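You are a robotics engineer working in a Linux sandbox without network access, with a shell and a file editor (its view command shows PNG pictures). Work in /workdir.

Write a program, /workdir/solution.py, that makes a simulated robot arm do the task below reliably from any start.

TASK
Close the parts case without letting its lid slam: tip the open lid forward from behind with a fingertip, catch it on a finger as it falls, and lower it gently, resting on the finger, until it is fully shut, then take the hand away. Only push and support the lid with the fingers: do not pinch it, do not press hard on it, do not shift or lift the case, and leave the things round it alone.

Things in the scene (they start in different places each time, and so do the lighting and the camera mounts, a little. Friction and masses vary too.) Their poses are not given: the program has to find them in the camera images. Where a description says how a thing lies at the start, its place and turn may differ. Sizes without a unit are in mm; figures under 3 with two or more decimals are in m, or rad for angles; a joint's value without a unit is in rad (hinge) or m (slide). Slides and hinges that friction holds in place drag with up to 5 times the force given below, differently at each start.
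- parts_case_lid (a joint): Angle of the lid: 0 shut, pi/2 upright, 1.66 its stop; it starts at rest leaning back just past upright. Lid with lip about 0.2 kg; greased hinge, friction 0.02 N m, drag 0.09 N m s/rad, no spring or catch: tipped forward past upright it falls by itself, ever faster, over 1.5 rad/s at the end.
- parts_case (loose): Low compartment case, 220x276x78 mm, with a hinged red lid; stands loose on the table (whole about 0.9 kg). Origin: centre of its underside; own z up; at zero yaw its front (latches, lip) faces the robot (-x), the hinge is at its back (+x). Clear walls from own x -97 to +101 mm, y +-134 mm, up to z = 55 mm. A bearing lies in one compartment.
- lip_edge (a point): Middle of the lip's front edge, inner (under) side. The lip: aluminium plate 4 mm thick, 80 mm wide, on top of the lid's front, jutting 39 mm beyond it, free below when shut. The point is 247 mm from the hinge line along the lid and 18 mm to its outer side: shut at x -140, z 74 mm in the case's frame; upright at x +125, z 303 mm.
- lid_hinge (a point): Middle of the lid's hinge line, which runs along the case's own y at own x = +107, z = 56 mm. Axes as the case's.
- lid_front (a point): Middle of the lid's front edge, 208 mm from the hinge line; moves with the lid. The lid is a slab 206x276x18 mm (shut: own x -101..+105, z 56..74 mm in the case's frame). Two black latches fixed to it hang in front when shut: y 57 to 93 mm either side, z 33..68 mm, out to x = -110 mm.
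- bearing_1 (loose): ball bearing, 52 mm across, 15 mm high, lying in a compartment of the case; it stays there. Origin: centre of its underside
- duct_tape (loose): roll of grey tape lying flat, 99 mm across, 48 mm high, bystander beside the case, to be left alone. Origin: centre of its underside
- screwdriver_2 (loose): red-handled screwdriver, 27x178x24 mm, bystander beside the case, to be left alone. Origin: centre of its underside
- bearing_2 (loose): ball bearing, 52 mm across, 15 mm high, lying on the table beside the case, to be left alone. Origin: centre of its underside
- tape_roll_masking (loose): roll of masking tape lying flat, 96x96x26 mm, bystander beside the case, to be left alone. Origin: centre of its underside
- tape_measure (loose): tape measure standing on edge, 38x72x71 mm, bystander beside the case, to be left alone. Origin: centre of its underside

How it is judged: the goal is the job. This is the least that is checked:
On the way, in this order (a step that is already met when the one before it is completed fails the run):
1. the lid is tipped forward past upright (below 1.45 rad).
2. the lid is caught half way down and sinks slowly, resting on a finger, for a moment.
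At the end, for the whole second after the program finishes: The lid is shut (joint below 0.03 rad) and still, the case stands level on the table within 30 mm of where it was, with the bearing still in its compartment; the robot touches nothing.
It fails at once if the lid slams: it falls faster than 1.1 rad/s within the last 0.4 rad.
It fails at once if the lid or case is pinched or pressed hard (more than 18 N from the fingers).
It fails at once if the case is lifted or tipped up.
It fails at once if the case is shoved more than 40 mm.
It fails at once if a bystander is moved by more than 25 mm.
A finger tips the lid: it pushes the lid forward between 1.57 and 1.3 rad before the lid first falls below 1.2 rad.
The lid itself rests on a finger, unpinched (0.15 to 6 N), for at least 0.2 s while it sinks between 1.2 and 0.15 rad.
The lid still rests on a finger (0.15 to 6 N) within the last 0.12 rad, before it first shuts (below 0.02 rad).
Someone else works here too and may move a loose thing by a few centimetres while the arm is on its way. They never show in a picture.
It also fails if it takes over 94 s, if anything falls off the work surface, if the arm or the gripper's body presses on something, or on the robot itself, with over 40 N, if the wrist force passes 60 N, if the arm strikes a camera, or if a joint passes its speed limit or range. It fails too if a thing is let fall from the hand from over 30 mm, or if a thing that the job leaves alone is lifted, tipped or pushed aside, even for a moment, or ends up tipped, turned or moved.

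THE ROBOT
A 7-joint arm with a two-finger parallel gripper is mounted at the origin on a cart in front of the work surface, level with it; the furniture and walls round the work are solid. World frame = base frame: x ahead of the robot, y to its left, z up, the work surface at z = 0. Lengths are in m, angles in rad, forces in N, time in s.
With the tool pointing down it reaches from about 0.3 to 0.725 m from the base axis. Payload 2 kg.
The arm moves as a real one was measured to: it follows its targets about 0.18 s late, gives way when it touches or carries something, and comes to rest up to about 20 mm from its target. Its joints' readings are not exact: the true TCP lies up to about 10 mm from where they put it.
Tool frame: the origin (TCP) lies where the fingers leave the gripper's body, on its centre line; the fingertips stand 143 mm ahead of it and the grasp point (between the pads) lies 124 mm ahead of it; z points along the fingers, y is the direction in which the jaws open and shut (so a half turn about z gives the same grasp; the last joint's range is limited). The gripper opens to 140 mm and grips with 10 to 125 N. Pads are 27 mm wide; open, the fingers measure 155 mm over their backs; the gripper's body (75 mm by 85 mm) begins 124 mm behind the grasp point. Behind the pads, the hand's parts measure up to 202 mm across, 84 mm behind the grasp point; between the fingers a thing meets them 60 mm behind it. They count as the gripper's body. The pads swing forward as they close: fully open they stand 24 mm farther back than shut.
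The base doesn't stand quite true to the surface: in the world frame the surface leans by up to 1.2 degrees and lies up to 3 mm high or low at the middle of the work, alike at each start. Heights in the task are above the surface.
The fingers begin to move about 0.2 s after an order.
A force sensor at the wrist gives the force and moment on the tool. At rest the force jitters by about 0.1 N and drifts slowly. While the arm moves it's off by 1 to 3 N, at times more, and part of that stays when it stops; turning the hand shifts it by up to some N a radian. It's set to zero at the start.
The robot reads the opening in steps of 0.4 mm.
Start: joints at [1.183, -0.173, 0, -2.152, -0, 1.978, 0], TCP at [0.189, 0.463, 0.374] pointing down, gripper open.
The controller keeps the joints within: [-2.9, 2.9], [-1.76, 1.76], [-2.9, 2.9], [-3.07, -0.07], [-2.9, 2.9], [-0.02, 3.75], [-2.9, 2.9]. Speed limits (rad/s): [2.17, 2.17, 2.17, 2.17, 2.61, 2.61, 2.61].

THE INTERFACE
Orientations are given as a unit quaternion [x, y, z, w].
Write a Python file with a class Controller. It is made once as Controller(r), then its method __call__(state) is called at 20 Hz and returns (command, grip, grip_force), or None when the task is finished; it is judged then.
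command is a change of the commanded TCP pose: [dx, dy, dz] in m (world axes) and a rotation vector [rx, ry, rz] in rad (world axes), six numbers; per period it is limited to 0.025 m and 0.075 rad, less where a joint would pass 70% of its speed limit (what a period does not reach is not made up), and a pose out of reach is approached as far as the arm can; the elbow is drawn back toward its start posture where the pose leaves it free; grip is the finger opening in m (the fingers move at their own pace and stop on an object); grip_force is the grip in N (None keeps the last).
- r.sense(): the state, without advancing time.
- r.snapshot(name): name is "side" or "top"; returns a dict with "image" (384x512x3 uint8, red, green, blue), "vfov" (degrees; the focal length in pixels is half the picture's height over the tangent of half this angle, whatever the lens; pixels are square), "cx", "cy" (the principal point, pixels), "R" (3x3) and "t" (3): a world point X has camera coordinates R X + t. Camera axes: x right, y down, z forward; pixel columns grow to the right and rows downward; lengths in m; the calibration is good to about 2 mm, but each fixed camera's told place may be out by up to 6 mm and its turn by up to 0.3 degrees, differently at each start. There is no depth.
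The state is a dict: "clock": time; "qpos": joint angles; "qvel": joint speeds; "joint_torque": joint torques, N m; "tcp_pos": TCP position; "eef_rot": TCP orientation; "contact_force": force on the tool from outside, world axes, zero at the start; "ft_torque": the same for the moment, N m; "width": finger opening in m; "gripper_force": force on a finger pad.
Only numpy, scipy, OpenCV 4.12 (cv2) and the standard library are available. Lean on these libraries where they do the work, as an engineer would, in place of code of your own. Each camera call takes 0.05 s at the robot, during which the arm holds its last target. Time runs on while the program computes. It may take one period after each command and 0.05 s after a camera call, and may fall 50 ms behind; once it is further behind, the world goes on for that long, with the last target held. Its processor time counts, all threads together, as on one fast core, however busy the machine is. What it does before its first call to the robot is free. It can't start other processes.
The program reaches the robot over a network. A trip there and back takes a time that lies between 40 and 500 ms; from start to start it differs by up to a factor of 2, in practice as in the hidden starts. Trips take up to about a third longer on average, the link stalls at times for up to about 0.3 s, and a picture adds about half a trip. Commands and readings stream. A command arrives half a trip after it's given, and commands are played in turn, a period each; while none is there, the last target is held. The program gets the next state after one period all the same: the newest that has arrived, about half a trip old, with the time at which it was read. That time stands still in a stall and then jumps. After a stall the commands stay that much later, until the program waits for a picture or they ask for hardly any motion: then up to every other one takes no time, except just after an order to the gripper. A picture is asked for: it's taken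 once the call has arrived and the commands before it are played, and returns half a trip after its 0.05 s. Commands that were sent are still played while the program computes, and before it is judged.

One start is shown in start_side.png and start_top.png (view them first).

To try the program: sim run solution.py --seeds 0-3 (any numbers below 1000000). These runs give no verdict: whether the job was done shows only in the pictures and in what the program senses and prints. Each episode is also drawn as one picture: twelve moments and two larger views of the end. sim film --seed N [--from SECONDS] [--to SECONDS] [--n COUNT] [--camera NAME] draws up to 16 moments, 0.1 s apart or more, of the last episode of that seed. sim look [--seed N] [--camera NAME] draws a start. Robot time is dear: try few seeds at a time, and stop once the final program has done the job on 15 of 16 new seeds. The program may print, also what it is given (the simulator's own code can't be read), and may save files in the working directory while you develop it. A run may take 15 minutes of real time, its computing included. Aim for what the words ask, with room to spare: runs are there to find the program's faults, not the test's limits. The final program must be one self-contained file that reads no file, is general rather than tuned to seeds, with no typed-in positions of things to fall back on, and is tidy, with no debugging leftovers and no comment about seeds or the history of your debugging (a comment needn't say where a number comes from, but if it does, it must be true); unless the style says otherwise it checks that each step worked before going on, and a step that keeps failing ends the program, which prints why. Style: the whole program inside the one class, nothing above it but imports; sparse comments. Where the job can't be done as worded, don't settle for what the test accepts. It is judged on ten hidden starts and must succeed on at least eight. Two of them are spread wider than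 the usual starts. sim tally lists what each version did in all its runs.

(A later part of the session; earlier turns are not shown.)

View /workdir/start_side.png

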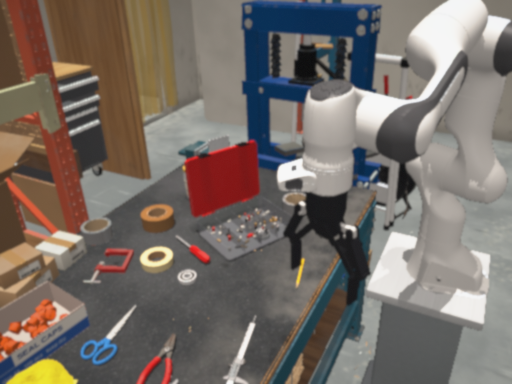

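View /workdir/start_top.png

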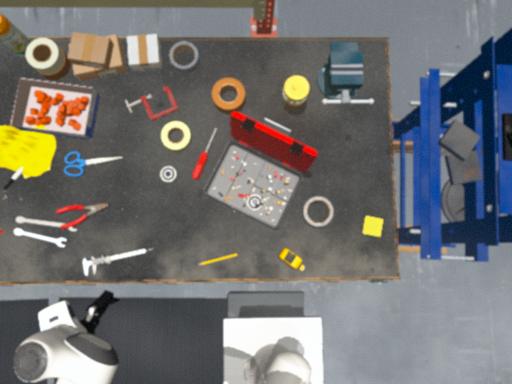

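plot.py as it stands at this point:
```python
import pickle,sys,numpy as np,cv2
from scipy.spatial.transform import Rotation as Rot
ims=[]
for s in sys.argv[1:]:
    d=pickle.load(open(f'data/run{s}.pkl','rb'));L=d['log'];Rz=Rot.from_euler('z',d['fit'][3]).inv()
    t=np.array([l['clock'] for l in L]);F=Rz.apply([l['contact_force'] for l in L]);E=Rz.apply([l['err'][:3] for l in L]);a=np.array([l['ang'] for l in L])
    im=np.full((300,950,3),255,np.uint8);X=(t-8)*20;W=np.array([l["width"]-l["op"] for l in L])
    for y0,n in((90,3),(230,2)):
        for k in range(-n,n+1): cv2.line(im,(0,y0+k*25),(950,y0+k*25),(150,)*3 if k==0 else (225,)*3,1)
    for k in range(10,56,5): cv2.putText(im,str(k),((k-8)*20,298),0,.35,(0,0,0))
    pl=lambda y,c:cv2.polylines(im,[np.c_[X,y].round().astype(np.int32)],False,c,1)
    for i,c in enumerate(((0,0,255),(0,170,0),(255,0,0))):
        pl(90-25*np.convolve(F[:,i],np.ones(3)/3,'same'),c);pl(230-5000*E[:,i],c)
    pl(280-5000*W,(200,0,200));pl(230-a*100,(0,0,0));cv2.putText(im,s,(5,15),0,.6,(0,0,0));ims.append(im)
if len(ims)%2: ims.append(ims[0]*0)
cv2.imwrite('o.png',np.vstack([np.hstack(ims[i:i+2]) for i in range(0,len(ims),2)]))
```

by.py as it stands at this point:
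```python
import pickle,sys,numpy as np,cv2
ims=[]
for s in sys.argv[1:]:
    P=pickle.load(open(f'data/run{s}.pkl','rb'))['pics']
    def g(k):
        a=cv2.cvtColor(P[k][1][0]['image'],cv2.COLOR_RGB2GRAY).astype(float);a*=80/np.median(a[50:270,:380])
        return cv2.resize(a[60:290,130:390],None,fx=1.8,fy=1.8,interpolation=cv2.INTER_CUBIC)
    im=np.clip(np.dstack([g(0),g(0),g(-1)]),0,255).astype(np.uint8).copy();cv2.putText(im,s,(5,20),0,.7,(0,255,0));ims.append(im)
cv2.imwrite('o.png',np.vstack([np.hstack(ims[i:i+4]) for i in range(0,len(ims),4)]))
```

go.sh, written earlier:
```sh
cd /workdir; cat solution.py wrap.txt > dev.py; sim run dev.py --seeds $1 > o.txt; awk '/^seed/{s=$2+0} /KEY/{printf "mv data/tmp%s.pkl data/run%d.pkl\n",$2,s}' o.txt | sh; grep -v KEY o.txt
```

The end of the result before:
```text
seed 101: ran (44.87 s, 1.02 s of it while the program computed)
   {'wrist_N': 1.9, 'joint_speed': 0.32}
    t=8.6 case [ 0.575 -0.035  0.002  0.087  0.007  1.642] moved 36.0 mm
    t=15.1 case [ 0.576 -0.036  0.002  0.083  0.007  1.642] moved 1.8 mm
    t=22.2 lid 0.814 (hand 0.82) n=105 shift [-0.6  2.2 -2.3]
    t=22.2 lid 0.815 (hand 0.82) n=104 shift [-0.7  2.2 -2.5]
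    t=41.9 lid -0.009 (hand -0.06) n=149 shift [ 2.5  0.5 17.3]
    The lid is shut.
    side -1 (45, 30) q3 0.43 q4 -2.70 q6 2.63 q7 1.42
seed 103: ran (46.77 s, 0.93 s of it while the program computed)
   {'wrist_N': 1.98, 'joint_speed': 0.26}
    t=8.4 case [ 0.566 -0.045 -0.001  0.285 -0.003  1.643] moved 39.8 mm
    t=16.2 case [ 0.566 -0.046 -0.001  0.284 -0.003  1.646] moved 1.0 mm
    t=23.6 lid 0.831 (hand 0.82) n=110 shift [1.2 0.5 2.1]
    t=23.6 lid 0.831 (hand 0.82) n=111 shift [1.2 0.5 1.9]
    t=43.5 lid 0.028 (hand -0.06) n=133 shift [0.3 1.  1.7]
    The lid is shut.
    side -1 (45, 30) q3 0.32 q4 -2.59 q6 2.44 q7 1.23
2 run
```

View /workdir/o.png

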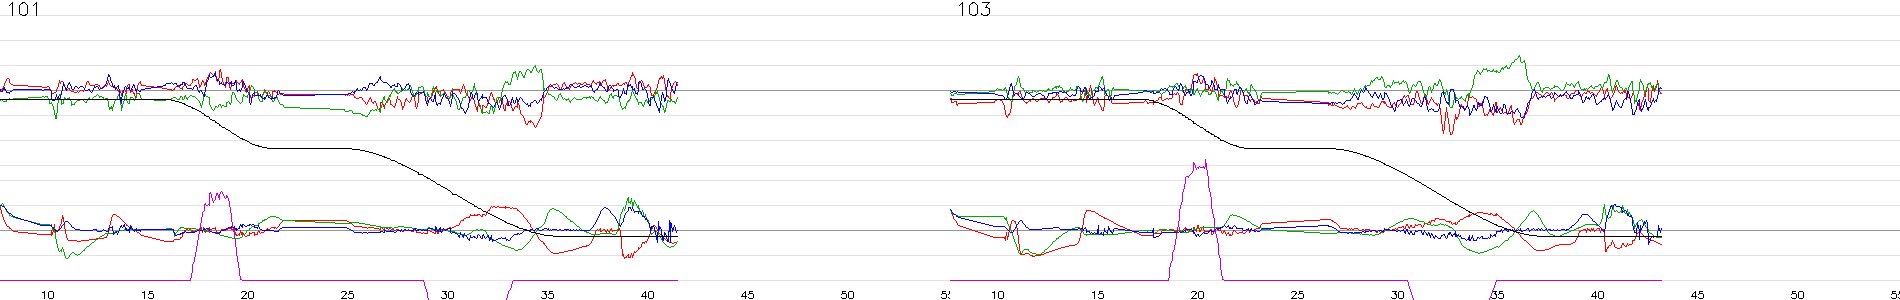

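```bash
cd /workdir; sed -n 1,290p solution.py; awk 'length>120' solution.py
```

```text
from collections import deque
from itertools import product

import cv2
import numpy as np
from scipy.ndimage import map_coordinates
from scipy.optimize import least_squares
from scipy.spatial.transform import Rotation as Rot


class Controller:
    """Straddles the lid's lip with the open jaws and follows its arc: the rear finger tips
    the lid over, the front finger catches it and carries it down."""

    class Failed(Exception):
        pass

    DT = 0.05

    # Lid points are (from the hinge along the lid, toward its outer side, along the hinge).
    HINGE = np.array([0.107, 0.0, 0.056])
    LIP = np.array([0.247, 0.018, 0.0])
    # The slab as the cameras see it, a little inside its rounded edges.
    SLAB = np.array(list(product((0.003, 0.206), (0.0005, 0.0165), (-0.1365, 0.1365))))

    # A fit is: case x, y, z, yaw, roll; lid angle; then for each camera a turn and a depth error.
    ANGLE = 5
    FIRST_LOOK = np.r_[0.1, 0.1, 0.003, 0.5, 0.012, 0.04, [0.003] * 8]
    CASE_MOVED = np.r_[0.05, 0.05, 1e-4, 0.3, 1e-4, 0.01, [1e-4] * 8]
    LID_MOVED = np.r_[0.002, 0.002, 1e-4, 0.01, 1e-4, 0.3, [1e-4] * 8]
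    ENOUGH_EDGE = 60

    WIDE, NARROW = 0.11, 0.062
    PAD_HALF_WIDTH = 0.0135
    HOVER = (0.0, 0.0, 0.075)
    PAST_SHUT = -0.06
    FORCE_LIMIT = 11.0

    # Final (slope, sideways lean) of the hand in degrees, best first.
    POSTURES = ((45, 30), (43, 35), (40, 40), (37, 45), (35, 49), (32, 52), (28, 52))
    # Arm links as modified Denavit-Hartenberg (a, d, alpha), and the TCP's distance from the last.
    LINKS = ((0, 0.333, 0), (0, 0, -90), (0, 0.316, 90), (0.0825, 0, 90),
             (-0.0825, 0.384, -90), (0, 0, 90), (0.088, 0, 90))
    TOOL = 0.2078
    # Joint ranges; joint 6 stops short of a straight wrist, where the elbow would swing wide.
    LOW = np.array([-2.9, -1.76, -2.9, -3.07, -2.9, -0.02, -2.9])
    HIGH = np.array([2.9, 1.76, 2.9, -0.07, 2.9, 2.85, 2.9])

    def __init__(self, r):
        self.r = r
        self.state = r.sense()
        self.sent = (np.array(self.state["tcp_pos"]), Rot.from_quat(self.state["eef_rot"]))
        self.recent = deque(maxlen=32)
        self.trim = np.zeros(6)
        self.opening = self.WIDE
        self.forces = deque([np.zeros(3)], maxlen=4)
        self.job = self.run()

    def __call__(self, state):
        self.state = state
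        self.forces.append(state["contact_force"])
        try:
            return next(self.job, None)
        except self.Failed as why:
            print(f"Stopped: {why}.")
            return None

    # The job

    def run(self):
        self.find_case()
        self.choose_side()
        yield from self.straddle()
        angle, seen = yield from self.tip_and_catch()
        yield from self.lower(angle, seen)
        yield from self.withdraw()
        angle = self.see_lid()
        if abs(angle) > 0.06:
            raise self.Failed(f"the lid is not shut, it stands at {angle:.2f} rad")
        print("The lid is shut.")

    def find_case(self):
        for _ in range(3):
            views = self.look()
            fits = [self.refine(views, guess, self.FIRST_LOOK) for guess in self.guesses(views[0])]
            self.fit, count = max(fits, key=lambda f: f[1], default=(None, 0))
            if count >= self.ENOUGH_EDGE:
                return
        raise self.Failed("the open lid was not found in the pictures")

    def choose_side(self):
        """The hand will lean away from the base; leaning right, it is half turned to spare the last joint."""
        self.side = 1 if self.case_turn(self.fit).inv().apply(self.fit[:3])[1] > -0.02 else -1
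        self.posture = self.POSTURES[0]
        tcp, turn = self.sent
        self.goal = tcp + turn.apply(self.fingertip(self.opening)), turn

    def straddle(self):
        """Brings the fingers down on either side of the lip, following the case if it is moved."""
        for attempt in range(4):
            hover = self.cradle(self.start_angle(), self.HOVER)
            tip, turn = self.goal
            if attempt == 0 and self.side < 0:
                turn = Rot.from_euler("z", -0.6) * turn  # starts the half turn the way the last joint allows
            yield from self.move((np.r_[tip[:2], hover[0][2]], turn), 0.12, gain=0)
            yield from self.move(hover, 0.18, gain=0)
            yield from self.settle(0.004)
            if self.track_case() > 0.005:
                yield from self.move(self.cradle(self.start_angle(), self.HOVER), 0.06)
                yield from self.settle(0.004)
            self.choose_posture()
            free = yield from self.move(self.cradle(self.start_angle()), 0.035, limit=5.0)
            if free and (yield from self.settle(0.003)) and self.track_case() < 0.008:
                return
        raise self.Failed("the fingers could not be placed round the lip")

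    def tip_and_catch(self):
        """A stiff hinge lets go later, so the push goes on in stages until the lid has fallen."""
        angle = self.start_angle()
        for stop in (0.82, 0.70, 0.58, 0.46):
            if not (yield from self.sweep(angle, stop, 0.09)):
                raise self.Failed("the lid resists being tipped")
            angle = stop
            yield from self.settle(0.004, seconds=1.5)
            seen = self.see_lid()
            if seen < angle - 0.2:
                raise self.Failed("the lid fell past the finger")
            if seen < angle + 0.12:
                return angle, self.see_lid()  # it may still have been falling
            if seen > 1.45:
                break
        raise self.Failed("the lid did not fall onto the front finger")

    def lower(self, angle, seen):
        """Where the lid has come to rest shows how far the pad is from where the arm puts it."""
        tip, turn = self.measured()
        normal = turn.apply([0, self.side, 0])
        offset = (self.to_world(self.fit, self.on_lid(self.LIP, seen)) - tip) @ normal
        shift = np.array([-np.clip(0.8 * offset, -0.008, 0.008), 0, 0])
        if not (yield from self.sweep(angle, self.PAST_SHUT, 0.08, shift)):
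            raise self.Failed("the finger met resistance while lowering the lid")
        yield from self.settle(0.005, seconds=1.5)

    def withdraw(self):
        for pose, speed in zip(self.way_out(self.goal), (0.012, 0.04, 0.08)):
            if not (yield from self.move(pose, speed, limit=self.FORCE_LIMIT)):
                raise self.Failed("the hand met resistance on its way out")
        yield from self.settle(0.01, seconds=1.5)

    # Geometry: poses are (front fingertip, orientation)

    def on_lid(self, points, angle):
        c, s = np.cos(angle), np.sin(angle)
        return self.HINGE + points @ np.array([[-c, 0, s], [s, 0, c], [0, 1, 0]])

    def to_world(self, fit, points):
        return fit[:3] + self.case_turn(fit).apply(points)

    def case_turn(self, fit):
        return Rot.from_euler("xz", [fit[4], fit[3]])

    def start_angle(self):
        return self.fit[self.ANGLE] - (self.WIDE - 0.028) / self.LIP[0]

    def gap(self, angle):
        """Narrow to keep the fall short; wide to straddle the lip and, low down, to clear the lid's top."""
        return np.interp(angle, [0.12, 0.55, 1.0, 1.24], [self.WIDE, self.NARROW, self.NARROW, self.WIDE])

    def fingertip(self, opening):
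        """The front fingertip's inner edge in the tool frame; the pads swing back as they open."""
        return np.array([0, -self.side * opening / 2, 0.043 + np.sqrt(0.1 ** 2 - (opening / 2 - 0.005) ** 2)])

    def cradle(self, angle, shift=(0, 0, 0)):
        """The pose in which the lip lies on the front pad with the lid at this angle."""
        first = 10 + 150 * max(0.0, np.linalg.norm(self.fit[:2]) - 0.58)
        last, lean = self.posture
        slope = np.radians(np.interp(angle, [0, 0.65, 1.0], [last, max(first, 22), first]))
        lean = np.radians(np.interp(angle, [0.1, 0.85], [self.side * lean, 0]))
        # The lip is made to slide toward the fingertip: the other way it would wedge on the pad.
        depth = np.interp(angle, [-0.02, 0.2, 0.65], [0.031, 0.040, 0.044])
        # While the lid stands, the rear finger must reach well down the lip too.
        gap = self.gap(angle)
        rear_short = gap * np.tan(angle + gap / 2 / self.LIP[0] + slope - np.pi / 2)
        depth = max(depth, 0.026 + rear_short)
        turn = Rot.from_euler("xy", [-lean, -slope]) * Rot.from_quat([1, self.side, 0, 0])
        ahead = (depth - self.PAD_HALF_WIDTH * abs(np.sin(lean))) / np.cos(lean)
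        tip = self.on_lid(self.LIP, angle) + turn.apply([0, 0, ahead]) + shift
        return self.to_world(self.fit, tip), self.case_turn(self.fit) * turn

    def way_out(self, pose):
        """Away from the lip, out from under it along the pad's slope, then up."""
        tip, turn = pose
        case = self.case_turn(self.fit)
        slope = np.radians(self.posture[0])
        off = tip + case.apply([-0.016, 0, 0])
        out = off + case.apply([-0.028, 0.05 * self.side, 0.028 / np.tan(slope)])
        upright = case * Rot.from_euler("y", slope / 2) * case.inv() * turn
        return (off, turn), (out, turn), (out + (0, 0, 0.13), upright)

    def choose_posture(self):
        """Near the base the arm can only slope the pad enough if the hand also leans sideways."""
        margins = []
        for posture in self.POSTURES:
            self.posture = posture
            poses = [self.cradle(a) for a in np.linspace(self.start_angle(), self.PAST_SHUT, 16)]
            margins.append(self.rehearse(poses + list(self.way_out(poses[-1]))))
            if margins[-1] > 0.14:
                break
        if max(margins) < -0.05:
            raise self.Failed("the arm cannot follow the lid where the case stands")
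        self.posture = self.POSTURES[int(np.argmax(margins))]

    def rehearse(self, poses):
        """The least distance to a joint limit along these poses, less a charge for sudden swings."""
        q = np.array(self.state["qpos"])
        track = []
        for tip, turn in poses:
            for _ in range(3):
                now, tcp, jacobian = self.kinematics(q)
                error = np.r_[tip - turn.apply(self.fingertip(self.WIDE)) - tcp, (turn * now.inv()).as_rotvec()]
                inverse = np.linalg.pinv(jacobian)
                elbow = -0.1 * q[2] * (np.eye(7) - inverse @ jacobian)[:, 2]
                q = q + np.clip(inverse @ error + elbow, -0.4, 0.4)
            track.append(q)
        track = np.array(track)
        swing = np.abs(np.diff(track[:-1], axis=0)).max()
        return np.minimum(track - self.LOW, self.HIGH - track).min() - 0.5 * max(0.0, swing - 0.45)

    def kinematics(self, q):
        frame, frames = np.eye(4), []
        for (a, d, alpha), angle in zip(self.LINKS, q):
            c, s, ca, sa = np.cos(angle), np.sin(angle), np.cos(np.radians(alpha)), np.sin(np.radians(alpha))
            frame = frame @ [[c, -s, 0, a], [s * ca, c * ca, -sa, -d * sa], [s * sa, c * sa, ca, d * ca], [0, 0, 0, 1]]
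            frames.append(frame)
        axes, origins = np.array(frames)[:, :3, 2], np.array(frames)[:, :3, 3]
        tcp = origins[-1] + self.TOOL * axes[-1]
        return Rot.from_matrix(frame[:3, :3]), tcp, np.c_[np.cross(axes, tcp - origins), axes].T

    # Motion

    def measured(self):
        turn = Rot.from_quat(self.state["eef_rot"])
        return self.state["tcp_pos"] + turn.apply(self.fingertip(self.state["width"])), turn

    def step(self, pose, gain=0.7):
        """Trims out the arm's sag against the nearest recent goal, so that lag is not taken for error."""
        self.goal = pose
        self.recent.append(pose)
        tip, turn = self.measured()
        near = min(self.recent, key=lambda past: np.linalg.norm(past[0] - tip))
        error = np.r_[near[0] - tip, (near[1] * turn.inv()).as_rotvec()]
        self.trim += gain * self.DT * np.clip(error, -0.02, 0.02)
        turn = Rot.from_rotvec(self.trim[3:]) * pose[1]
        tcp = pose[0] + self.trim[:3] - turn.apply(self.fingertip(self.opening))
        command = np.r_[tcp - self.sent[0], (turn * self.sent[1].inv()).as_rotvec()]
        self.sent = (tcp, turn)
        return command, self.opening, 20.0

    def follow(self, path, seconds, gain=0.7, limit=np.inf):
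        """Runs path(0..1) smoothly; gives False if the wrist force changes by more than the limit."""
        rest = np.mean(self.forces, axis=0)
        for t in np.linspace(0, 1, int(seconds / self.DT) + 2)[1:]:
            if np.linalg.norm(np.mean(self.forces, axis=0) - rest) > limit:
                return False
            yield self.step(path(t * t * (3 - 2 * t)), gain)
        return True

    def move(self, pose, speed, gain=0.7, limit=np.inf):
        tip, turn = self.goal
        swing = (pose[1] * turn.inv()).as_rotvec()
        seconds = max(np.linalg.norm(pose[0] - tip) / speed, np.linalg.norm(swing) / 0.4, 0.5)
        return (yield from self.follow(lambda t: (tip + t * (pose[0] - tip), Rot.from_rotvec(t * swing) * turn),
                                       seconds, gain, limit))

    def sweep(self, start, stop, rate, shift=np.zeros(3)):
        def path(t):
            angle = start + t * (stop - start)
            self.opening = self.gap(angle)
            return self.cradle(angle, t * shift)

        return (yield from self.follow(path, (start - stop) / rate, limit=self.FORCE_LIMIT))

    def settle(self, tolerance, seconds=4.0):
        for k in range(int(seconds / self.DT)):
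            yield self.step(self.goal)
            miss = np.linalg.norm(self.measured()[0] - self.goal[0])
            if k >= 10 and miss < tolerance:
                break
        return miss < 3 * tolerance
```

```bash
cd /workdir; sed -i 's|^    FIRST_LOOK = |    # How far each of these is expected to differ from its starting value.\n    FIRST_LOOK = |' solution.py; time sh go.sh 200-207 | grep -v -e drawn -e printed: | sed 's/peaks (.*limit)://'; python plot.py 200 201 202 203 204 205 206 207; cp o.png p1.png; python by.py 200 201 202 203 204 205 206 207
```

View /workdir/p1.png

View /workdir/o.png

```text
seed 200: ran (46.4 s, 0.9 s of it while the program computed)
   {'wrist_N': 1.44, 'joint_speed': 0.29}
    t=9.3 case [ 0.54   0.137 -0.002 -0.006  0.007  1.628] moved 0.3 mm
    t=14.0 case [ 0.54   0.137 -0.002 -0.006  0.007  1.627] moved 0.1 mm
    t=21.6 lid 0.804 (hand 0.82) n=102 shift [ -1.1   0.2 -14.2]
    t=21.6 lid 0.799 (hand 0.82) n=103 shift [-0.9 -0.1 -1.4]
    t=42.6 lid -0.027 (hand -0.06) n=157 shift [-0.2  0.2  2. ]
    The lid is shut.
    side 1 (45, 30) q3 0.42 q4 -2.70 q6 2.55 q7 1.36
seed 201: ran (43.42 s, 1.05 s of it while the program computed)
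   {'wrist_N': 1.43, 'joint_speed': 0.31}
    t=8.5 case [ 0.527  0.031 -0.    -0.145  0.013  1.631] moved 0.5 mm
    t=13.3 case [ 0.528  0.03  -0.    -0.145  0.013  1.631] moved 0.2 mm
    t=20.4 lid 0.817 (hand 0.82) n=99 shift [-0.1  1.1 -9.4]
    t=20.4 lid 0.817 (hand 0.82) n=98 shift [-0.2  1.1 -9.5]
    t=40.5 lid -0.014 (hand -0.06) n=154 shift [ 0.4  1.1 -0.9]
    The lid is shut.
    side 1 (45, 30) q3 0.67 q4 -2.84 q6 2.63 q7 1.41
seed 202: ran (48.78 s, 0.78 s of it while the program computed)
   {'wrist_N': 2.0, 'joint_speed': 0.29}
    t=9.0 case [ 0.563  0.031 -0.001  0.301 -0.002  1.649] moved 2.1 mm
    t=16.2 case [ 0.563  0.031 -0.001  0.302 -0.002  1.649] moved 0.2 mm
    t=24.1 lid 0.818 (hand 0.82) n=112 shift [ 0.8 -0.   9.9]
    t=24.1 lid 0.819 (hand 0.82) n=114 shift [ 0.8 -0.1 10.5]
    t=45.3 lid 0.009 (hand -0.06) n=151 shift [ 0.7 -0.1  9.5]
    The lid is shut.
    side -1 (45, 30) q3 0.41 q4 -2.69 q6 2.55 q7 1.33
seed 203: ran (46.88 s, 0.88 s of it while the program computed)
   {'wrist_N': 1.39, 'joint_speed': 0.24}
    t=9.6 case [ 0.584 -0.002  0.001 -0.499  0.016  1.62 ] moved 0.5 mm
    t=14.5 case [ 0.584 -0.002  0.001 -0.5    0.016  1.617] moved 0.4 mm
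    t=21.9 lid 0.781 (hand 0.82) n=113 shift [  1.4   2.2 -12.4]
    t=21.9 lid 0.781 (hand 0.82) n=113 shift [  1.4   2.2 -12.1]
    t=43.1 lid -0.026 (hand -0.06) n=130 shift [ 2.1  2.1 -9.7]
    The lid is shut.
    side 1 (45, 30) q3 0.22 q4 -2.44 q6 2.37 q7 1.15
seed 204: ran (42.53 s, 1.12 s of it while the program computed)
   {'wrist_N': 1.33, 'joint_speed': 0.3}
    t=7.9 case [ 0.509  0.051 -0.002  0.01   0.009  1.639] moved 0.3 mm
    t=12.2 case [ 0.509  0.051 -0.002  0.01   0.009  1.639] moved 0.2 mm
    t=19.5 lid 0.816 (hand 0.82) n=106 shift [-0.4  0.2  5.4]
    t=19.5 lid 0.815 (hand 0.82) n=106 shift [-0.3  0.2  5.1]
    t=39.5 lid -0.013 (hand -0.06) n=160 shift [-0.3  0.4  2.4]
    The lid is shut.
    side 1 (43, 35) q3 0.94 q4 -2.91 q6 2.70 q7 1.50
seed 205: ran (44.92 s, 1.1 s of it while the program computed)
   {'wrist_N': 1.56, 'joint_speed': 0.31}
    t=9.2 case [ 0.579 -0.05  -0.001 -0.133  0.01   1.605] moved 0.8 mm
    t=13.7 case [ 0.579 -0.05  -0.001 -0.133  0.01   1.606] moved 0.3 mm
    t=20.8 lid 0.822 (hand 0.82) n=99 shift [  0.1   1.5 -12.3]
    t=20.8 lid 0.821 (hand 0.82) n=98 shift [  0.2   1.5 -12.3]
    t=41.5 lid -0.012 (hand -0.06) n=148 shift [ 0.2  1.4 -5.4]
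    The lid is shut.
    side 1 (43, 35) q3 0.50 q4 -2.72 q6 2.69 q7 1.58
seed 206: ran (44.57 s, 1.09 s of it while the program computed)
   {'wrist_N': 1.52, 'joint_speed': 0.3}
    t=9.4 case [ 0.528  0.034  0.001 -0.021  0.009  1.646] moved 0.3 mm
    t=14.2 case [ 0.528  0.034  0.001 -0.021  0.009  1.644] moved 0.6 mm
    t=21.6 lid 0.803 (hand 0.82) n=104 shift [-0.4 -0.4  5.8]
    t=21.6 lid 0.803 (hand 0.82) n=104 shift [-0.3 -0.3  5.8]
    t=41.5 lid -0.021 (hand -0.06) n=154 shift [ 0.4 -0.2  3.4]
    The lid is shut.
    side 1 (43, 35) q3 0.81 q4 -2.86 q6 2.69 q7 1.52
seed 207: ran (45.08 s, 0.82 s of it while the program computed)
   {'wrist_N': 1.77, 'joint_speed': 0.3}
    t=9.1 case [ 0.532  0.078 -0.001  0.245  0.     1.638] moved 0.6 mm
    t=13.6 case [ 0.532  0.078 -0.001  0.245  0.     1.638] moved 0.1 mm
    t=21.1 lid 0.825 (hand 0.82) n=107 shift [ 1.  -0.6  6.5]
    t=21.1 lid 0.826 (hand 0.82) n=107 shift [ 1.  -0.7  6.9]
    t=41.5 lid 0.003 (hand -0.06) n=153 shift [0.5 0.  0.2]
    The lid is shut.
    side -1 (43, 35) q3 0.66 q4 -2.82 q6 2.65 q7 1.47
8 run

real	5m5.835s
user	0m0.126s
sys	0m0.053s
```

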